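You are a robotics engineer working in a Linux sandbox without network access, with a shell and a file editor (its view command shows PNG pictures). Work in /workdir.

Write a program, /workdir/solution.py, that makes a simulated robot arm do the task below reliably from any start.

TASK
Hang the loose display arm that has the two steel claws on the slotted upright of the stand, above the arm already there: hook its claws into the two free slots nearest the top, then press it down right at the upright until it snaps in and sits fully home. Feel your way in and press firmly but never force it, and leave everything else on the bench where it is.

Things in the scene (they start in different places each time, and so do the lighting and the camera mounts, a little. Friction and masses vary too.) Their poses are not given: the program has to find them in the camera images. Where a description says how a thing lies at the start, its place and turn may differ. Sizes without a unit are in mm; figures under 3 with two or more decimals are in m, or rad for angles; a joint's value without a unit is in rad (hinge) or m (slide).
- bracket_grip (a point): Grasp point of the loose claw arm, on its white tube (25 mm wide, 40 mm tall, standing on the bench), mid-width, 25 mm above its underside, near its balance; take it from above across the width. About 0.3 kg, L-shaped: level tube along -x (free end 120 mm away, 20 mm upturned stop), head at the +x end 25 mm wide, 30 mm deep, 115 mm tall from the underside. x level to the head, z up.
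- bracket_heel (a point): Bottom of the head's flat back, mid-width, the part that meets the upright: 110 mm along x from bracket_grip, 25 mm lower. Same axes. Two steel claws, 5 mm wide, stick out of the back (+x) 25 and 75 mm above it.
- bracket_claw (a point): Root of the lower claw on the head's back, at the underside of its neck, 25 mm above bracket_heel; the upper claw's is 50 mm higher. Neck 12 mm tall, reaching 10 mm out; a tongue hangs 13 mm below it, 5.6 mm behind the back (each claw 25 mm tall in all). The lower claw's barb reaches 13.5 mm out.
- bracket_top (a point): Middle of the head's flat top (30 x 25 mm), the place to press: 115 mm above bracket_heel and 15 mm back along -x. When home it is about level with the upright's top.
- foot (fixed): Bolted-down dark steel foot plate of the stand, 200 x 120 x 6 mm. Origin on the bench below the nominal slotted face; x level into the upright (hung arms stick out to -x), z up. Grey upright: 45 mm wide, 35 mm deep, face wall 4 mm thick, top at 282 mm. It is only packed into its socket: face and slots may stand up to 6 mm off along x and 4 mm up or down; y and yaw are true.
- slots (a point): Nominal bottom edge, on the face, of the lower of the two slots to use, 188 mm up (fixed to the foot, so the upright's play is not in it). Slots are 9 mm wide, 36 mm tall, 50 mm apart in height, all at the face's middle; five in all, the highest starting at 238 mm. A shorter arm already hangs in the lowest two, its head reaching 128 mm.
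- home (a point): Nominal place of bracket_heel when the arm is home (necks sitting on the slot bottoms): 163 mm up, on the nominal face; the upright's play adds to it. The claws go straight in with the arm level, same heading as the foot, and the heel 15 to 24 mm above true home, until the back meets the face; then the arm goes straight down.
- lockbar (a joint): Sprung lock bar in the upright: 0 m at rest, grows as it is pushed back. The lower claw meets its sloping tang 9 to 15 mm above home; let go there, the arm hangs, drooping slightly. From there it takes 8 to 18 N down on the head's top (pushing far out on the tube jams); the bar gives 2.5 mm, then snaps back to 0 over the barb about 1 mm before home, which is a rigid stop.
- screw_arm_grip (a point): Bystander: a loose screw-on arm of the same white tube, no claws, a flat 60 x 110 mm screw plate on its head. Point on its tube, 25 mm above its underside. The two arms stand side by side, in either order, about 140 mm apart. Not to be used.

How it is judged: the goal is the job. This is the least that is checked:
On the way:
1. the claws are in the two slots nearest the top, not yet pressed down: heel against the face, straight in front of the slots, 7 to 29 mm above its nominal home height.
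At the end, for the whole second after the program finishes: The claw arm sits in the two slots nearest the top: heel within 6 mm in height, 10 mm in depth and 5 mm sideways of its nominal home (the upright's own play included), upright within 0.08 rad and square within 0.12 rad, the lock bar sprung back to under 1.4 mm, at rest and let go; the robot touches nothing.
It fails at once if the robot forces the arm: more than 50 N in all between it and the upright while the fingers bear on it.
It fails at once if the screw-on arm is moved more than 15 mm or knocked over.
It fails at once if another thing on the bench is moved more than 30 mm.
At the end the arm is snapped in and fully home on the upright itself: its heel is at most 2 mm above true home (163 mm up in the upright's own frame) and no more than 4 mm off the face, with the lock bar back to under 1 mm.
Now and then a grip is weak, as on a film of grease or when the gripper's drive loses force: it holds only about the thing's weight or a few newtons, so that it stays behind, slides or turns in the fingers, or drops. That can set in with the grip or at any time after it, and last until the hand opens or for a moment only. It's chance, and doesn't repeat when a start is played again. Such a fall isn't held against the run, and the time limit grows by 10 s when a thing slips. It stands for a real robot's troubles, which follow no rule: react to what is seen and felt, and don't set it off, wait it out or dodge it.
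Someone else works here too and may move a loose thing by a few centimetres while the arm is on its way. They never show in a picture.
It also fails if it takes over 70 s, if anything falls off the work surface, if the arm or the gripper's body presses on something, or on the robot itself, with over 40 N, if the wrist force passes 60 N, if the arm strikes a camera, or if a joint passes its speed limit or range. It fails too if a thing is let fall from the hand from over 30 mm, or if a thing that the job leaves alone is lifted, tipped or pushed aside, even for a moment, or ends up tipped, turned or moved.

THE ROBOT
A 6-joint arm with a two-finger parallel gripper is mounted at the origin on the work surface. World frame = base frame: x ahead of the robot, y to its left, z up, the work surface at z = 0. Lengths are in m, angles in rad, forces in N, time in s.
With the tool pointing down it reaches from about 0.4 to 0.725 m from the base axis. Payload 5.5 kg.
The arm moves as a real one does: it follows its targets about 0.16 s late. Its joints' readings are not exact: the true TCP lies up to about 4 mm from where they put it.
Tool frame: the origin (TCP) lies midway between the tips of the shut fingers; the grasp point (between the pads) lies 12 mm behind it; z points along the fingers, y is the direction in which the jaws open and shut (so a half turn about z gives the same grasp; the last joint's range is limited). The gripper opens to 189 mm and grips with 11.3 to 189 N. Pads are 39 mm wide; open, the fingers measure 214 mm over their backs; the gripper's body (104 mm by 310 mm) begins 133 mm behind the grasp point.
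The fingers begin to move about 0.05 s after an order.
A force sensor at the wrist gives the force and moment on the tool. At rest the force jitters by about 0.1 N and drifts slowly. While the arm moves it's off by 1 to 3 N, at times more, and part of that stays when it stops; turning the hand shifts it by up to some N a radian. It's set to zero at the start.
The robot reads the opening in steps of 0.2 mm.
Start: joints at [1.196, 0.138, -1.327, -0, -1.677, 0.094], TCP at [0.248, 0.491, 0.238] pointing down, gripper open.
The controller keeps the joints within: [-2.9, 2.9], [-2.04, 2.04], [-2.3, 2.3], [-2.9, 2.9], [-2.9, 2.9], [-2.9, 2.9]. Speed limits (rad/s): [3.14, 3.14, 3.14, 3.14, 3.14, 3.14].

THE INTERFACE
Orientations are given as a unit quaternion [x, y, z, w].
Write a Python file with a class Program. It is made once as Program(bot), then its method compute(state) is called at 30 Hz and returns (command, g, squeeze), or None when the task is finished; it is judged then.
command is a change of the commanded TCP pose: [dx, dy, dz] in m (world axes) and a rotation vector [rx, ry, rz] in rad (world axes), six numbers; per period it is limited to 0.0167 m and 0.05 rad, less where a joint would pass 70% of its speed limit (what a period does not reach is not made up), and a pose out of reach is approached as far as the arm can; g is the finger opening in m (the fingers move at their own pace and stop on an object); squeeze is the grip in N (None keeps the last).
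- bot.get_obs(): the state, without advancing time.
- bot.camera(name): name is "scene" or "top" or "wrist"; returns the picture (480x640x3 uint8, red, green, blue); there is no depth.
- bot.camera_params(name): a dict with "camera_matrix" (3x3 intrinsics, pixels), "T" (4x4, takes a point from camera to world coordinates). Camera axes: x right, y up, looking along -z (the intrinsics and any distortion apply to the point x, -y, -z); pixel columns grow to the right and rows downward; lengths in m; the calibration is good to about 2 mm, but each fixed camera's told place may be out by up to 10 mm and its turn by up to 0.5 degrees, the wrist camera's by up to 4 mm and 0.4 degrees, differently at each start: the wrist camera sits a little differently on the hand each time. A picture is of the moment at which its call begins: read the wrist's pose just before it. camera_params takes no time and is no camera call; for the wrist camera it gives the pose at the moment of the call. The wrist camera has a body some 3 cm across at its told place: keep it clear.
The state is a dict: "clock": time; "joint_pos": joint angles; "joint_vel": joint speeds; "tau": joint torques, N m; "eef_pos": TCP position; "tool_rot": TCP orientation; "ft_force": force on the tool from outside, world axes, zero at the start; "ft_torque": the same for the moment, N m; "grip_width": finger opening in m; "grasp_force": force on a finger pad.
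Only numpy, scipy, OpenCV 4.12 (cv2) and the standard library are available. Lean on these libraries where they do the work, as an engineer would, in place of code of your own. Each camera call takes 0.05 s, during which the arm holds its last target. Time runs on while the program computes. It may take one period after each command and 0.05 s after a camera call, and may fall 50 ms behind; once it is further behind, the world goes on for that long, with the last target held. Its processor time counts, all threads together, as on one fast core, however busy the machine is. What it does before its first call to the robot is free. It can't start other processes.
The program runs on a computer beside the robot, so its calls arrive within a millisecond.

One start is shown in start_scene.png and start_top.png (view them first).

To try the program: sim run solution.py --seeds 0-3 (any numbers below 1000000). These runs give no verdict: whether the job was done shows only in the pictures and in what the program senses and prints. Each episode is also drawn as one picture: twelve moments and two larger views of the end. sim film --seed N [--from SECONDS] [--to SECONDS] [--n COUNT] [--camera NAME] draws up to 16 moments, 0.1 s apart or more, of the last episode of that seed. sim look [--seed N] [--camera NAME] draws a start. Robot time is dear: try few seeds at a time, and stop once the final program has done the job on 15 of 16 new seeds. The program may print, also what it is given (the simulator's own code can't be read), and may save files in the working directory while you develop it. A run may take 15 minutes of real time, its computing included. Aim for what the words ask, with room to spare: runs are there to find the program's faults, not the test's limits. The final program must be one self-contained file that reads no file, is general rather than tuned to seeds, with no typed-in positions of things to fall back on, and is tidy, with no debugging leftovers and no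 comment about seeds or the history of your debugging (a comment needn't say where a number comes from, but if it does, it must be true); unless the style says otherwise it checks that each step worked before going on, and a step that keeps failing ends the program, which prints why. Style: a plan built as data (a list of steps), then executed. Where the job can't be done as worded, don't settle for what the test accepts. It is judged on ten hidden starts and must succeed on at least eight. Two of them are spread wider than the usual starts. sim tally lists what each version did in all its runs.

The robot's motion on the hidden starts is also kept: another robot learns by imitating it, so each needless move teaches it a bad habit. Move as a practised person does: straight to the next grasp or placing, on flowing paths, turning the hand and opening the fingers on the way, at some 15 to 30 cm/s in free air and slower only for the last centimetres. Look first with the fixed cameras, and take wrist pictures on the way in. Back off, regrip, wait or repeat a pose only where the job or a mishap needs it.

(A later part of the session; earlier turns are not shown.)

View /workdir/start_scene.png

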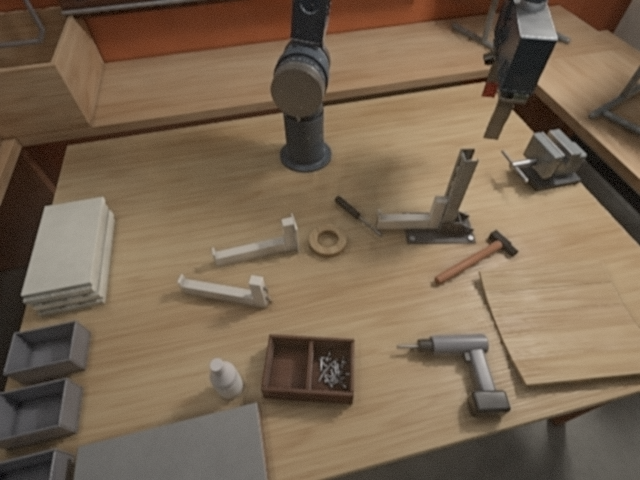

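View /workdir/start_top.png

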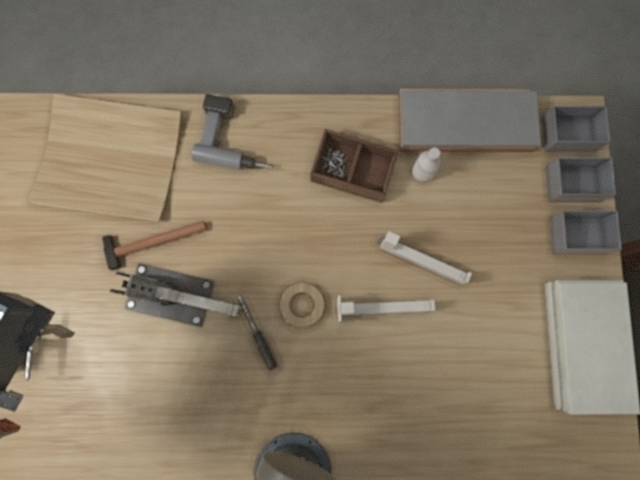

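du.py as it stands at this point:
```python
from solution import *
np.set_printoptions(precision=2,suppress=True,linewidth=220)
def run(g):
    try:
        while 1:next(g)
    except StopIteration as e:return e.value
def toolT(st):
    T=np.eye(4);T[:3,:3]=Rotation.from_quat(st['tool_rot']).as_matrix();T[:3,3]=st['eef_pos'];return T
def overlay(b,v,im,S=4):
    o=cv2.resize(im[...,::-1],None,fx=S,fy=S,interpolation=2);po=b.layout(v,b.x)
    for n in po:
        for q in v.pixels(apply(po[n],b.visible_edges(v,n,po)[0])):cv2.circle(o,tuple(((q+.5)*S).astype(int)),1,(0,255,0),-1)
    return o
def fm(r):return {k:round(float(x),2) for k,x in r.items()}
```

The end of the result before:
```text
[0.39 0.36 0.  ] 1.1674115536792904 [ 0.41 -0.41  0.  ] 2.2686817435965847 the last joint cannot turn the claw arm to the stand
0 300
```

```bash
cd /workdir && awk 'length>120' solution.py; sed -n '120,215p;262,470p' solution.py
```

```bash
cd /workdir && sed -n '470,745p' solution.py
```

```text
FINGER = Shape([(-18.5, 18.5, 0, 3.5, -47, -4, 0), (-18.8, 18.8, 3.5, 12.5, -47, -2.3, 0),
                (-21, 21, 6, 28, -70, -22, 0), (-24, 24, 8, 42, -140, -60, 0)], spacing=2.0,
               only=lambda x, y, z: ((y < 0.1) & (z > -4.1)) | ((abs(x) > 18.7) & (z > -2.4)))


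def finger_frames(tool, opening):
    return tool @ nudge((0, opening / 2, 0)), tool @ nudge((0, -opening / 2, 0), (0, 0, np.pi))


# ------------------------------------------------------------------------------ vision

class View:
    """A picture and where it was taken from; for the wrist also the hand's pose, opening and twist."""

    CLEAR_ROWS = 318    # below this row the wrist camera may be looking at the gripper's body
    SHARP_WIDTH = 2.7   # pixels over which a sharp edge rises

    def __init__(self, image, params, tool=None, opening=None, twist=None):
        self.K, self.T = np.array(params["camera_matrix"]), np.array(params["T"])
        self.tool, self.opening, self.twist = tool, opening, twist
        image = image if tool is None else image[:self.CLEAR_ROWS]
        red, green, blue = cv2.split(cv2.GaussianBlur(image.astype(np.float32), (0, 0), 0.7))
        self.light, self.tint = (red + green + blue) / 3, red - blue
        warmth = self.tint / (red + blue + 20)      # high on wood, in light or shadow
        self.grey = np.clip(1.8 * (1 - warmth / float(np.percentile(warmth[::8, ::8], 60))), 0, 1)
        self.seen = None
        if tool is not None:
            self.seen = np.ones_like(self.grey)
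            for finger in finger_frames(tool, opening):
                self.paint(self.seen, FINGER, finger, 0)
            self.grey *= self.seen

    def paint(self, image, shape, pose, value, margin=1):
        """Fill a shape's outline in an image of this view's size."""
        for box in self.pixels(apply(np.linalg.solve(self.T, pose), shape.corners)):
            outline = cv2.convexHull(box.astype(np.int32))
            cv2.fillConvexPoly(image, outline, value)
            cv2.polylines(image, [outline], True, value, margin)

    def pixels(self, points):
        """Pixels of points given in the camera frame."""
        return points[..., :2] / np.maximum(-points[..., 2:], MM) * [self.K[0, 0], -self.K[1, 1]] + self.K[:2, 2]

    def shows(self, pixels):
        return ((pixels > 3) & (pixels < np.array(self.light.shape[::-1]) - 4)).all(-1)

    def tool_before(self, seconds):
        T = nudge((0, 0, 0), -seconds * self.twist[3:]) @ self.tool
        T[:3, 3] = self.tool[:3, 3] - seconds * self.twist[:3]
        return T

    def edge_smears(self, pixels, normals):
        """How much wider than a sharp one each edge is, in pixels; not a number if it is faint."""
        grid = (pixels[:, None] + np.arange(-6, 7)[:, None] * normals[:, None]).astype(np.float32)
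        profile = cv2.remap(self.light, grid, None, cv2.INTER_LINEAR, borderMode=cv2.BORDER_REPLICATE)
        step = np.abs(profile[:, -1] - profile[:, 0])
        width = 2 * step / (np.abs(profile[:, 2:] - profile[:, :-2]).max(1) + 1e-6)
        return np.where(step > 35, np.sqrt(np.maximum(width ** 2 - self.SHARP_WIDTH ** 2, 0)), np.nan)

    def edge_offsets(self, pixels, normals, smears, reach):
        """Distance along each normal to the middle of the likeliest edge within reach, and its strength."""
        steps = np.arange(-reach - 1.5, reach + 1.6, 0.5)
        spread = 1.2 * normals[:, ::-1] * [1, -1] + 0.4 * smears[:, None] * normals     # to average over
        taps = pixels + np.linspace(-1, 1, 5)[:, None, None] * spread
        grid = (taps[:, :, None] + steps[:, None] * normals[:, None]).reshape(-1, len(steps), 2).astype(np.float32)
        slope = 0
        for channel, gain in ((self.light, 1), (self.tint, 1.4)):
            profile = cv2.remap(channel, grid, None, cv2.INTER_LINEAR, borderMode=cv2.BORDER_REPLICATE)
            profile = gain * profile.reshape(5, len(pixels), -1).mean(0)
            slope = slope + (profile[:, 2:] - profile[:, :-2]) ** 2
        slope = np.sqrt(slope)
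        left, middle, right, steps = slope[:, :-2], slope[:, 1:-1], slope[:, 2:], steps[2:-2]
        merit = ((middle >= left) & (middle > right)) * middle * np.exp(-(steps / reach) ** 2)
        best = np.arange(len(pixels)), merit.argmax(1)
        bend = np.minimum((left - 2 * middle + right)[best], -1e-6)
        offsets = steps[best[1]] + np.clip(0.25 * (left - right)[best] / bend, -0.5, 0.5)
        return offsets, middle[best] * (merit[best] > 0) * np.hypot(1, smears / 4)


class Overhead:
    """A view redrawn on a level plane as a map of what is not wood, for matching outlines."""

    HEIGHT = 0.03
    HALF = 0.24     # half the side of an outline's template
    UNSEEN = 0.5    # what a part of the outline scores where a wrist picture does not show it

    def __init__(self, view, centre, radius, cell, camera=None):
        camera = view.T if camera is None else camera
        self.eye, self.centre, self.cell = camera[:3, 3], np.array(centre[:2]), cell
        self.half, self.radius = int(self.HALF / cell), int(radius / cell)
        reach = self.half + self.radius
        plane = np.array([[cell, 0, centre[0] - reach * cell], [0, cell, centre[1] - reach * cell],
                          [0, 0, self.HEIGHT], [0, 0, 1]])
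        homography = view.K @ np.diag([1, -1, -1]) @ np.linalg.inv(camera)[:3] @ plane
        warp = dict(M=homography, dsize=(2 * reach + 1,) * 2, flags=cv2.INTER_LINEAR | cv2.WARP_INVERSE_MAP)
        self.map = cv2.warpPerspective(view.grey, **warp)
        results.append((score + match_near(views[1], shape, pose, turn=0)[0], pose))
    return max(results, key=lambda result: result[0])


def find_stand(views):
    rough = Overhead(views[0], WORKSPACE[:3, 3], 0.45, 0.008).matches(STAND, WORKSPACE, ALL_TURNS, 4)
    return best_in_both(views, STAND, [pose for _, pose in rough])


def find_fallen_arm(views, stand, screw_arm):
    """(score, pose) of the claw arm, whether it stands or lies on a side."""
    views, results = copy.deepcopy(views), []
    for view, (shape, pose) in product(views, ((STAND, stand), (SCREW_ARM, screw_arm))):
        view.paint(view.grey, shape, match_near(view, shape, pose, 0.04, 0.2)[1], 0, margin=5)
    overhead = Overhead(views[0], WORKSPACE[:3, 3], 0.56, 0.007)
    for rest in RESTS:
        rough = [pose for _, pose in overhead.matches(CLAW_ARM, WORKSPACE @ rest, ALL_TURNS, 2)]
        results.append(best_in_both(views, CLAW_ARM, rough + [pose @ frame(yaw=np.pi) for pose in rough]))
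    return max(results, key=lambda result: result[0])


def find_arms(views, stand):
    """(score, pose) of the claw arm and of the screw-on arm."""
    rough = Overhead(views[0], WORKSPACE[:3, 3], 0.56, 0.007).matches(CLAW_ARM, WORKSPACE, ALL_TURNS, 5)
    hung = apply(stand, (-0.1, 0, 0))
    places = [pose for _, pose in rough if norm(pose[:3, 3] - hung) > 0.1][:3]
    claws, screws = ([best_in_both(views, shape, [pose, pose @ frame(yaw=np.pi)]) for pose in places]
                     for shape in (CLAW_ARM, SCREW_ARM))
    pairs = [(claw, screw) for i, claw in enumerate(claws) for j, screw in enumerate(screws) if i != j]
    return max(pairs, key=lambda pair: pair[0][0] + pair[1][0])


class Clutter:
    """A cautious map of how high things stand on the bench, from the top view."""

    def __init__(self, view, stand, arm):
        self.view, self.stand = view, stand
        contrast = np.abs(view.light - cv2.medianBlur(view.light.astype(np.uint8), 31))
        things = ((view.grey > 0.5) | (contrast > 0.2 * view.light)).astype(np.float32)
        self.heights = things * np.where((view.grey > 0.5) & (view.light > 0.8 * np.median(view.light)), 0.135, 0.06)
        view.paint(self.heights, CLAW_ARM, arm, 0, margin=9)
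        self.heights = cv2.dilate(cv2.morphologyEx(self.heights, cv2.MORPH_OPEN, np.ones((2, 2))), np.ones((11, 11)))

    def clear(self, points):
        seen_at = apply(np.linalg.inv(self.view.T), points * [1, 1, 0] + 0.04 * UP)
        pixels = self.view.pixels(seen_at).astype(np.float32)
        heights = cv2.remap(self.heights, pixels[None], None, cv2.INTER_NEAREST)[0]
        heights[norm((points - apply(self.stand, (0.017, 0, 0)))[:, :2], axis=1) < 0.06] = 0.3
        return (points[:, 2] > heights).all()


Fit = namedtuple("Fit", "x P found")
# Shares of a part's edge points found in a picture: it has moved; it is there; it is there beyond doubt.
NO_FIT, GOOD_FIT, SURE_FIT = 0.38, 0.6, 0.68


class Belief:
    """Recursive least-squares estimate of the parts' poses and of the robot's own errors."""

    MOUNT = slice(0, 6)     # wrist camera's shift and turn from its told mounting
    ZOOM = slice(6, 7)      # its relative error of focal length
    TILT = slice(7, 10)     # true tool orientation against the joints' readings
    SAG = slice(10, 11)     # true tool height against them
    WARP = slice(11, 17)    # how the tool's position error changes across the bench
    JITTER = slice(17, 20)  # what remains of that error in one picture
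    BASE = slice(20, 23)    # foot: x, y, yaw
    PLAY = slice(23, 25)    # upright in its socket: x, z
    ARM = slice(25, 31)     # claw arm: shift and turn
    LAG = slice(31, 32)     # how old the middle of a wrist picture's exposure is
    STANDING = [0.01, 0.01, 1e-4, 1e-4, 1e-4, 0.1]      # how far off a rough pose of the arm may be
    LYING = [0.01, 0.003, 0.01, 0.03, 0.1, 0.02]
    SLIPPED = [0.005, 1e-4, 0.005, 0.002, 0.05, 0.001]

    def __init__(self, stand):
        self.stand_guess, self.arm_guess, self.held = stand, np.eye(4), False
        sigma = ([0.0025] * 3 + [0.004] * 3 + [0.004] + [0.003] * 3 + [0.002] + [0.003] * 6 + [0.0003] * 3
                 + [0.01, 0.01, 0.05] + [0.004, 0.003] + self.STANDING + [0.006])
        self.x, self.P = np.zeros(len(sigma)), np.diag(np.square(sigma))
        self.x[self.LAG] = 0.005

    def forget(self, block, sigma):
        self.x[block], self.P[block], self.P[:, block] = 0, 0, 0
        self.P[block, block] = np.diag(np.square(sigma))

    def place_arm(self, pose, sigma):
        """Start afresh from a pose of the arm: in the world, or in the tool frame while it is held."""
        self.arm_guess = pose
        self.forget(self.ARM, sigma)

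    def leave_arm(self, pose):
        self.held = False
        self.place_arm(pose, self.STANDING)

    def take_arm(self, reading):
        """The fingers have closed: they centre and square the arm, and leave its height as it was."""
        def in_hand(x):
            return np.linalg.solve(self.tool(reading, x), self.arm(x))

        pose = in_hand(self.x)
        height_row = [(in_hand(self.x + step)[2, 3] - pose[2, 3]) / 1e-5 for step in 1e-5 * np.eye(len(self.x))]
        carry_over = np.eye(len(self.x))
        carry_over[self.ARM] = np.outer([0, 0, -1, 0, 0, 0], height_row)
        self.P = carry_over @ self.P @ carry_over.T
        self.P[self.ARM, self.ARM] += np.diag(np.square([0.002, 1e-4, 0.0004, 0.002, 0.004, 0.001]))
        self.x[self.ARM], self.held = 0, True
        self.arm_guess = frame(pose[:3, 3] * [1, 0, 1], 0 if pose[0, 0] > 0 else np.pi, roll=np.pi)

    def tool(self, reading, x=None):
        """The true tool pose for a pose that the joints report."""
        x = self.x if x is None else x
        error = x[self.WARP].reshape(3, 2) @ (reading - WORKSPACE)[:2, 3] + x[self.SAG] * UP
        T = nudge((0, 0, 0), x[self.TILT]) @ reading
        T[:3, 3] = reading[:3, 3] + error
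        return T

    def reading(self, tool):
        """The pose to command so that the tool truly gets to a pose."""
        return self.tool(tool, -self.x)

    def camera(self, view, x=None):
        x = self.x if x is None else x
        mount = np.linalg.solve(view.tool, view.T) @ nudge(x[self.MOUNT][:3], x[self.MOUNT][3:])
        return self.tool(view.tool_before(x[self.LAG]), x) @ mount

    def foot(self, x=None):
        dx, dy, yaw = (self.x if x is None else x)[self.BASE]
        return self.stand_guess @ nudge((dx, dy, 0), (0, 0, yaw))

    def upright(self, x=None):
        dx, dz = (self.x if x is None else x)[self.PLAY]
        return self.foot(x) @ nudge((dx, 0, dz))

    def arm(self, x=None):
        """The arm's pose in the world, or in the tool frame while it is held."""
        offset = (self.x if x is None else x)[self.ARM]
        return self.arm_guess @ nudge(offset[:3], offset[3:])

    def layout(self, view, x):
        """Poses of the parts in the camera frame, stretched by the error of focal length."""
        zoom = 1 + x[self.ZOOM][0]
        eye = np.diag([zoom, zoom, 1, 1]) @ np.linalg.inv(self.camera(view, x))
        bench, hand = eye @ nudge(x[self.JITTER]), eye @ self.tool(view.tool_before(x[self.LAG]), x)
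        left, right = finger_frames(hand, view.opening)
        return {"foot": bench @ self.foot(x), "upright": bench @ self.upright(x),
                "arm": (hand if self.held else bench) @ self.arm(x), "left": left, "right": right}

    SHAPES = {"foot": FOOT, "upright": UPRIGHT, "arm": CLAW_ARM, "left": FINGER, "right": FINGER}
    BLOCKERS = [("upright", UPRIGHT_CLUTTER), *SHAPES.items()]

    def visible_edges(self, view, part, poses):
        """The part's edge points that the view shows, and their directions, in the part's frame."""
        shape = self.SHAPES[part]
        points, crisp = shape.seen_from(np.linalg.inv(poses[part])[:3, 3])
        probes = apply(poses[part], shape.points + 0.1 * MM * (shape.a + shape.b))
        index = np.flatnonzero(crisp & view.shows(view.pixels(probes)))
        for name, blocker in self.BLOCKERS:
            back = np.linalg.inv(poses[name])
            index = index[~blocker.hides(back[:3, 3], apply(back, probes[index]))]
        return points[index], shape.along[index]

    def fit(self, view, parts, reaches=(5, 3, 2, 2)):
        """Fit the parts' edges in a wrist view, pausing between stages.  The result holds, for each
        part in view, the share of edge points found: crosswise or lengthwise, whichever is less,
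        with an allowance for a long side that is lost in shadow."""
        self.forget(self.JITTER, [np.hypot(0.0003, 0.2 * self.x[self.LAG][0] * norm(view.twist[:3]))] * 3)
        poses = self.layout(view, self.x)
        shown = {part: self.visible_edges(view, part, poses) for part in parts}
        shown = {part: edges for part, edges in shown.items() if len(edges[0]) >= 15}
        if not shown:
            return Fit(self.x, self.P, {})

        def project(x, ahead=0.0):
            poses = self.layout(view, x)
            return view.pixels(np.vstack([apply(poses[part], points + ahead * along)
                                          for part, (points, along) in shown.items()]))

        owner = np.concatenate([[part] * len(points) for part, (points, _) in shown.items()])
        crosswise = np.concatenate([along[:, 0] < 0.5 for _, along in shown.values()])
        # Errors along an edge are shared, so many points count for little more than a few.
        worth = np.concatenate([[min(1.0, 20 / len(points))] * len(points) for points, _ in shown.values()])
        pixels = project(self.x)
        normals = unit(project(self.x, MM) - pixels)[:, ::-1] * [1, -1]
        J = np.array([((project(self.x + step) - pixels) * normals).sum(1) / 1e-5
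                      for step in 1e-5 * np.eye(len(self.x))]).T
        yield
        flow = np.abs(J[:, self.LAG.start])     # pixels a second across each edge
        smears = 2 * self.x[self.LAG] * flow
        noise = np.hypot(0.6, 0.15 * smears)
        change, prior = np.zeros_like(self.x), np.linalg.inv(self.P)
        for reach in reaches:
            offsets, strength = view.edge_offsets(project(self.x + change), normals, smears, reach)
            target = offsets + J @ change
            for tolerance in (0.8 * reach, 0.5 * reach, 0.4 * reach):
                miss = (target - J @ change) / tolerance
                weight = worth * np.clip((strength - 2) / 10, 0, 1) / ((1 + miss ** 2) * noise) ** 2
                information = prior + J.T @ (weight[:, None] * J)
                change = np.linalg.solve(information, J.T @ (weight * target))
        hit = (np.abs(target - J @ change) < 2 * noise) & (strength > 4)
        found = {}
        for part in shown:
            groups = ((owner == part) & crosswise, 0.0), ((owner == part) & ~crosswise, 0.2)
            found[part] = min(hit[group].mean() + allowance for group, allowance in groups if group.sum() >= 6)
        if "arm" in found and not self.held and self.misplaces_stop(view, self.x + change):
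            found["arm"] -= 0.25
        weight *= [found[part] > GOOD_FIT for part in owner]
        P = np.linalg.inv(prior + J.T @ (weight[:, None] * J))
        return Fit(self.x + P @ J.T @ (weight * target), P, found)

    def misplaces_stop(self, view, x):
```

```text
    def misplaces_stop(self, view, x):
        """Whether the arm's outline fails to end at its stop, whose edges and shadow look alike."""
        pose = self.layout(view, x)["arm"]
        pixels = view.pixels(apply(pose, [(-0.117, 0, 0.058), (-0.123, 0, 0.058)]))
        if not (-0.115 < np.linalg.inv(pose)[0, 3] < 0 and view.shows(pixels).all()):
            return False
        columns, rows = pixels.round().astype(int).T
        on, beyond = view.grey[rows, columns]
        return view.seen[rows, columns].all() and on - beyond < 0.3

    def measure_lag(self, view):
        """Learn the length of the exposure from how the motion has smeared the foot's edges."""
        poses = self.layout(view, self.x)
        points, along = self.visible_edges(view, "foot", poses)
        pixels = view.pixels(apply(poses["foot"], points))
        normals = unit(view.pixels(apply(poses["foot"], points + MM * along)) - pixels)[:, ::-1] * [1, -1]
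        older = self.x.copy()
        older[self.LAG] += 0.001
        moved = view.pixels(apply(self.layout(view, older)["foot"], points)) - pixels
        flow = np.abs((moved * normals).sum(1)) / 0.001
        exposures = view.edge_smears(pixels, normals)[flow > 100] / flow[flow > 100]
        if np.isfinite(exposures).sum() > 10:
            column = self.P[:, self.LAG.start]
            gain = column / (column[self.LAG] + 0.003 ** 2)
            self.x = self.x + gain * (np.nanmedian(exposures) / 2 - self.x[self.LAG])
            self.P = self.P - np.outer(gain, column)

    def accept(self, fit):
        self.x, self.P = fit.x, fit.P

    def lock_on(self, view, parts, index, starts, to_beat=0.0):
        """Fit from several starting values of one parameter, lest parallel edges be mistaken for
        each other.  Accepts the best fit if it is good, and returns whether it was."""
        best_share, best = max(GOOD_FIT, to_beat), None
        for start in starts:
            trial = copy.deepcopy(self)
            trial.x[index] += start
            fit = yield from trial.fit(view, parts, (9, 6, 3, 2, 2))
            share = min(fit.found.get(part, 0) for part in parts)
            if share > best_share:
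                best_share, best = share, fit
            if share > 0.85:
                break
            yield
        if best:
            self.accept(best)
        return best is not None

    def refit_arm(self, view, pose, sigma, to_beat=0.0):
        """Fit the arm afresh from a rough pose; the belief changes only if that works."""
        trial = copy.deepcopy(self)
        trial.place_arm(pose, sigma)
        found = yield from trial.lock_on(view, ("arm",), self.ARM.start, (0, -0.005, 0.005, -0.01, 0.01), to_beat)
        if found:
            self.arm_guess, self.x, self.P = pose, trial.x, trial.P
        return found


# ------------------------------------------------------------------------------ motion

PERIOD = 1 / 30
CRUISE = 0.27           # m/s in free air
ACCELERATION = 0.7
LEVER = 0.22            # m of travel that take as long as a turn of 1 rad
WRIST_RANGE = 2.8       # usable range of the last joint, either way
INNER_RADIUS = 0.42     # paths keep this far from the base axis

# The robot's geometry, as its joint and pose readings give it.
SHOULDER, UPPER_ARM, FOREARM, HAND_LENGTH = 0.2933, 0.3725, 0.4994, 0.4765
AXES = np.array([(0, 0, 1), (0, 1, 0), (0, -1, 0), (0, 0, 1), (0, -1, 0), (0, 0, 1)])
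LINKS = np.array([(0, 0, SHOULDER), (0, 0, UPPER_ARM), (0, 0.0124, FOREARM), (0, 0, 0),
                  (0, -0.0638, 0), (0, 0, HAND_LENGTH)])
SIDE_OFFSET = -LINKS[:, 1].sum()
# The elbow stays bent, and the gripper's body stays off the forearm.
JOINT_RANGE = np.array([(-2.85, 2.85), (-2.0, 2.0), (-2.25, -0.1), (-2.85, 2.85), (-2.2, -0.2), (-2.87, 2.87)]).T
JOINT_STEP = 0.065      # per period; the controller would drop what is over 0.073


def pose_matrix(pose):
    """A hand pose is (x, y, z, yaw, pitch, roll): angles unwrapped, all zero with the fingers down."""
    return frame(pose[:3], pose[3], pose[4], pose[5] + np.pi)


def pose_vector(T, near_yaw):
    yaw, pitch, roll = Rotation.from_matrix(T[:3, :3] * [1, -1, -1]).as_euler("ZYX")
    return np.r_[T[:3, 3], near_yaw + wrap(yaw - near_yaw), pitch, roll]


def span(change):
    """Length of a change of pose, with turning counted as travel."""
    return max(norm(change[:3]), LEVER * norm(change[3:]))


def shifted(pose, offset):
    return pose + np.r_[offset, 0, 0, 0]


def last_joint(position, yaw):
    """The last joint's angle with the fingers down."""
    return np.arctan2(position[1], position[0]) + np.arcsin(SIDE_OFFSET / norm(position[:2])) - yaw


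def forward(joints):
    """The tool's pose and its Jacobian."""
    T, axes, pivots = np.eye(4), [], []
    for angle, axis, link in zip(joints, AXES, LINKS):
        axes.append(T[:3, :3] @ axis)
        pivots.append(T[:3, 3])
        T = T @ nudge((0, 0, 0), angle * axis) @ nudge(link)
    return T * [-1, -1, 1, 1], np.hstack([np.cross(axes, T[:3, 3] - pivots), axes]).T


def difference(T, origin):
    return np.r_[(T - origin)[:3, 3], Rotation.from_matrix(T[:3, :3] @ origin[:3, :3].T).as_rotvec()]


def joint_angles(tool):
    """Approximate joint angles for a tool pose, or None if it is near a limit or a singularity."""
    wrist = apply(tool, (0, 0, -HAND_LENGTH))
    out, up = np.sqrt(max(wrist[:2] @ wrist[:2] - SIDE_OFFSET ** 2, 0)), wrist[2] - SHOULDER
    elbow = np.arccos(np.clip((out ** 2 + up ** 2 - UPPER_ARM ** 2 - FOREARM ** 2) / (2 * UPPER_ARM * FOREARM), -1, 1))
    base = np.arctan2(wrist[1], wrist[0]) + np.arctan2(SIDE_OFFSET, out)
    lean = np.arctan2(out, up) - np.arctan2(FOREARM * np.sin(elbow), UPPER_ARM + FOREARM * np.cos(elbow))
    at_wrist = frame(yaw=base, pitch=lean + elbow)[:3, :3].T @ tool[:3, :3]
    twist, bend, spin = Rotation.from_matrix(at_wrist).as_euler("ZYZ")
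    joints = np.array([base, lean, -elbow, twist, -bend, wrap(spin - np.pi)])
    margin = np.minimum(joints - JOINT_RANGE[0], JOINT_RANGE[1] - joints).min()
    return joints if margin > 0.15 and abs(twist) < 1.5 else None


class Hand:
    """The commanded pose and opening, the latest readings, and smooth ways of moving."""

    def __init__(self, state):
        self.forces, self.tare = deque(maxlen=6), np.zeros(3)
        self.state = state
        self.read(state)
        self.target = pose_vector(self.reading, heading(self.reading))
        self.joints, self.velocity = np.array(state["joint_pos"]), np.zeros(6)    # as commanded
        self.opening, self.squeeze = state["grip_width"], 100.0

    @staticmethod
    def matrix(state):
        return nudge(state["eef_pos"], Rotation.from_quat(state["tool_rot"]).as_rotvec())

    def read(self, state):
        self.dt = np.clip(state["clock"] - self.state["clock"], PERIOD, 2 * PERIOD)
        self.state, self.clock, self.reading = state, state["clock"], self.matrix(state)
        self.forces.append(np.array(state["ft_force"]))

    @property
    def pose(self):
        return pose_vector(self.reading, self.target[3])

    @property
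    def force(self):
        return self.forces[-1] - self.tare

    def zero_force(self):
        self.tare = np.mean(self.forces, axis=0)

    def command(self):
        """The next change of pose.  It is kept to what the joints can do, because the controller
        does not make up for what it has to drop."""
        sent, jacobian = forward(self.joints)
        change = difference(pose_matrix(self.target), sent)
        change /= max(1.0, norm(change[:3]) / 0.012, norm(change[3:]) / 0.044)
        step = lsq_linear(jacobian, change, JOINT_RANGE - self.joints, method="bvls").x
        self.joints = self.joints + step / max(1.0, abs(step).max() / JOINT_STEP)
        return difference(forward(self.joints)[0], sent), self.opening, self.squeeze

    def drive(self, velocity):
        change = velocity - self.velocity
        self.velocity = self.velocity + change * min(1.0, 1.5 * ACCELERATION * self.dt / (span(change) + 1e-9))
        self.target = self.target + self.velocity * self.dt

    def travel(self, route, speed=CRUISE, end_speed=0.0):
        """Flow through the (pose, blend radius) pairs of route(), which may change on the way."""
        index = 0
        while True:
            poses, radii = zip(*route())
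            while span(poses[index] - self.target) < radii[index]:
                index += 1
                if index == len(poses):
                    return
            ahead = poses[index] - self.target
            left = span(ahead) + sum(span(b - a) for a, b in zip(poses[index:], poses[index + 1:]))
            direction = ahead / (span(ahead) + 1e-9)
            outward = unit(self.target[:2])
            if norm(self.target[:2]) < min(INNER_RADIUS, norm(poses[index][:2])):
                direction[:2] -= outward * min(0.0, direction[:2] @ outward)
            self.drive(direction * min(speed, np.sqrt(ACCELERATION * left + end_speed ** 2), end_speed + 7 * left))
            yield

    def creep(self, velocity):
        """One period of slow, straight motion."""
        self.velocity = np.r_[velocity, 0, 0, 0]
        self.target = self.target + self.velocity * PERIOD

    def hold(self):
        """Stop where the hand is now, instead of letting it catch up with its target."""
        self.target[:3], self.velocity = self.pose[:3], np.zeros(6)

    def wait(self, condition, seconds):
        """Keep the target until the condition holds; returns whether it did in time."""
        self.velocity, end = np.zeros(6), self.clock + seconds
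        while not condition() and self.clock < end:
            yield
        return condition()

    def settle(self, tolerance):
        return self.wait(lambda: span(self.pose - self.target) < tolerance, 0.6)


# ------------------------------------------------------------------------------- steps

OPEN = 0.058
TUBE_WIDTH = 0.025
SQUEEZE = 100.0
GRASP = frame((0, 0, 0.013), roll=np.pi)    # the tool in the arm's frame
HEEL = np.array([0.110, 0, 0])
HEAD_HEIGHT, HEAD_DEPTH, UPPER_TONGUE = 0.115, 0.03, 0.065
ENDS = np.array([(0.095, 0, HEAD_HEIGHT), (-0.117, 0, 0.06)])   # the tops of the head and of the stop
END_PLAY = (4, 2)       # pixels by which they may seem to move while the arm is firmly held
HOME = 0.163            # height of the heel at home, in the upright's frame
ENTRY = HOME + 0.018    # and while the claws go in
STANDOFF = 0.06         # gap between heel and face where the carrying ends
CLEARANCE = 0.0005      # and while the arm goes down; the tongues allow 1.6 mm
FEEL_FOR_FACE = -0.008  # a gap to aim at that ends in a touch
PROBES = [(0, 0), (0, 5), (3, 0), (-3, 0), (0, -5), (6, 0), (-6, 0)]    # tries for the slots: mm sideways, up
PRESS_SETBACK = 0.0255  # puts the fingertips on the head, 6 mm short of the upright
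FIRM_PRESS = 21.0       # N; the lock bar takes 18 at most
FINGERTIP = (0, 0, -0.0023)     # where the shut fingers touch, in the tool frame
OVER_CLUTTER = 0.165    # clears the things on the bench
OVER_STAND = 0.33
# Points that stand for the gripper's body and the camera, and for the ground that the arm stands on.
BODY = np.array([*product((-52, 0, 52), range(-155, 156, 31), (-145, -200)), (99, 0, -231), (84, 0, -260)]) * MM
FOOTPRINT = np.array([*product(range(-130, 131, 20), (-25, 0, 25), [10])]) * MM


class Failed(Exception):
    """A step did not work; the argument says why."""


class Slipped(Failed):
    """The arm is still between the fingers, but badly held."""


class Lost(Failed):
    """The arm is not where it should be."""


def stands(arm):
    return arm[2, 2] > 0.7


def head_grasp(arm, tilt, half_turns):
    """The tool in the frame of a lying arm: across the head's depth, leaning out over its top."""
    side = np.sign(arm[2, 1])
    z = -np.array([0, side * np.cos(tilt), np.sin(tilt)])
    y = np.array([(-1) ** half_turns, 0, 0])
    grasp = nudge((0.095, side * (0.02 * np.sin(tilt) - 0.008), 0.11))
    grasp[:3, :3] = np.column_stack([np.cross(y, z), y, z])
    return grasp


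class Job:
    """The steps of the plan.  Each is a generator that yields once a period and raises Failed if it
    does not work.  It may return the name of a step to take instead of the planned one."""

    def __init__(self, bot, hand):
        self.bot, self.hand = bot, hand
        self.eye = None     # what the wrist camera does meanwhile: a generator too
        self.lookout = hand.target.copy()   # here the robot hides nothing from the fixed cameras
        self.belief = self.screw_arm = None
        self.stand_sightings, self.arm_seen = 0, False
```

```bash
cd /workdir && python3 - <<'E'
import pickle
from du import *
for s in (0,1,2,3,4,5,6,7,8,9,10,100,101,209,210,211):
    L,P,F=pickle.load(open(f'd/r{s}.pkl','rb'))
    V=[View(p[3],p[2]) for p in P[:3] if p[0]!='wrist']
    s0,stand=find_stand(V);(s1,arm),(s2,screw)=find_arms(V,stand);fl=frame(yaw=np.pi)
    sw=best_in_both(V,CLAW_ARM,[screw,screw@fl])[0]+best_in_both(V,SCREW_ARM,[arm,arm@fl])[0]
    print(s,'swap margin %.2f'%(s1+s2-sw),'reverse margin %.2f'%(s1-best_in_both(V,CLAW_ARM,[arm@fl])[0]),'stand rev %.2f'%(s0-best_in_both(V,STAND,[stand@fl])[0]))
E
```

```text
0 swap margin 0.24 reverse margin 0.22 stand rev 0.36
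1 swap margin 0.11 reverse margin 0.24 stand rev 0.40
2 swap margin 0.09 reverse margin 0.26 stand rev 0.33
3 swap margin 0.20 reverse margin 0.15 stand rev 0.40
4 swap margin 0.09 reverse margin 0.17 stand rev 0.51
5 swap margin 0.22 reverse margin 0.26 stand rev 0.23
6 swap margin 0.11 reverse margin 0.12 stand rev 0.36
7 swap margin 0.20 reverse margin 0.15 stand rev 0.49
8 swap margin 0.06 reverse margin 0.21 stand rev 0.35
9 swap margin 0.11 reverse margin 0.26 stand rev 0.39
10 swap margin 0.17 reverse margin 0.21 stand rev 0.25
100 swap margin 0.17 reverse margin 0.05 stand rev 0.27
101 swap margin 0.06 reverse margin 0.15 stand rev 0.47
209 swap margin 0.15 reverse margin 0.13 stand rev 0.46
210 swap margin 0.20 reverse margin 0.21 stand rev 0.52
211 swap margin 0.18 reverse margin 0.24 stand rev 0.41
```

```bash
cd /workdir && cat > sw.py <<'E'
import pickle
from du import *
WINGS=Shape([(110,114,-30,-17,10,110,0),(110,114,17,30,10,110,0)])
def wing(view,shape,pose,first):
    pose=match_near(view,CLAW_ARM,pose,.02,.1 if first else 0,.002)[1]
    best=0
    pts=np.array([*product([0],(-26,-21,21,26),(40,60,80,100))])*MM
    for x in np.arange(100,125,2)*MM:
        px=view.pixels(apply(np.linalg.solve(view.T,pose),pts+[x,0,0])).astype(np.float32)
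        g=cv2.remap(view.grey,px[None],None,cv2.INTER_LINEAR)[0].reshape(2,-1).mean(1);best=max(best,g.min())
    return best
R=[]
for s in (0,1,2,3,4,5,6,7,8,9,10,100,101,209,210,211):
    L,P,F=pickle.load(open(f'd/r{s}.pkl','rb'))
    V=[View(p[3],p[2]) for p in P[:3] if p[0]!='wrist']
    s0,stand=find_stand(V);(s1,arm),(s2,screw)=find_arms(V,stand);fl=frame(yaw=np.pi)
    m=[]
    for v in V:
        f=lambda sh,p:Overhead(v,p[:3,3],.024,.0015).matches(sh,p,np.linspace(-.075,.075,7))[0][0]
        m+=[f(SCREW_ARM,screw)-f(CLAW_ARM,screw),f(CLAW_ARM,arm)-f(SCREW_ARM,arm)]
    r=m+[sum(m)]+[wing(v,0,p,i==0) for i,v in enumerate(V) for p in(screw,arm)];R.append(r);print(s,np.array(r))
R=np.array(R);print(R.mean(0),R.std(0))
E
python3 sw.py
```

```text
0 [0.04 0.02 0.04 0.14 0.23 0.93 0.67 0.85 0.08]
1 [ 0.02  0.08  0.02 -0.    0.12  0.87  0.18  0.85  0.72]
2 [0.06 0.01 0.02 0.   0.1  0.96 0.44 0.77 0.84]
3 [0.05 0.04 0.02 0.1  0.21 0.87 0.59 0.71 0.39]
4 [ 0.03  0.06  0.01 -0.01  0.09  0.81  0.2   0.56  0.71]
5 [0.03 0.04 0.1  0.05 0.21 0.95 0.44 0.98 0.54]
6 [0.   0.05 0.01 0.06 0.12 0.58 0.48 0.74 0.11]
7 [0.04 0.   0.04 0.14 0.22 0.84 0.72 0.92 0.15]
8 [0.01 0.01 0.01 0.02 0.06 0.63 0.64 0.41 0.2 ]
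9 [0.05 0.01 0.04 0.02 0.12 0.81 0.52 0.88 0.31]
10 [0.05 0.05 0.02 0.07 0.19 0.93 0.07 0.8  0.21]
100 [0.05 0.08 0.02 0.03 0.19 0.83 0.16 0.74 0.37]
101 [-0.01  0.04  0.02  0.01  0.06  0.6   0.54  0.58  0.63]
209 [0.03 0.06 0.03 0.04 0.16 0.74 0.17 1.   0.81]
210 [0.03 0.08 0.04 0.08 0.22 0.83 0.   0.97 0.47]
211 [0.03 0.02 0.02 0.1  0.17 0.97 0.53 0.85 0.15]
[0.03 0.04 0.03 0.05 0.15 0.82 0.4  0.79 0.42] [0.02 0.03 0.02 0.05 0.06 0.12 0.22 0.16 0.25]
```

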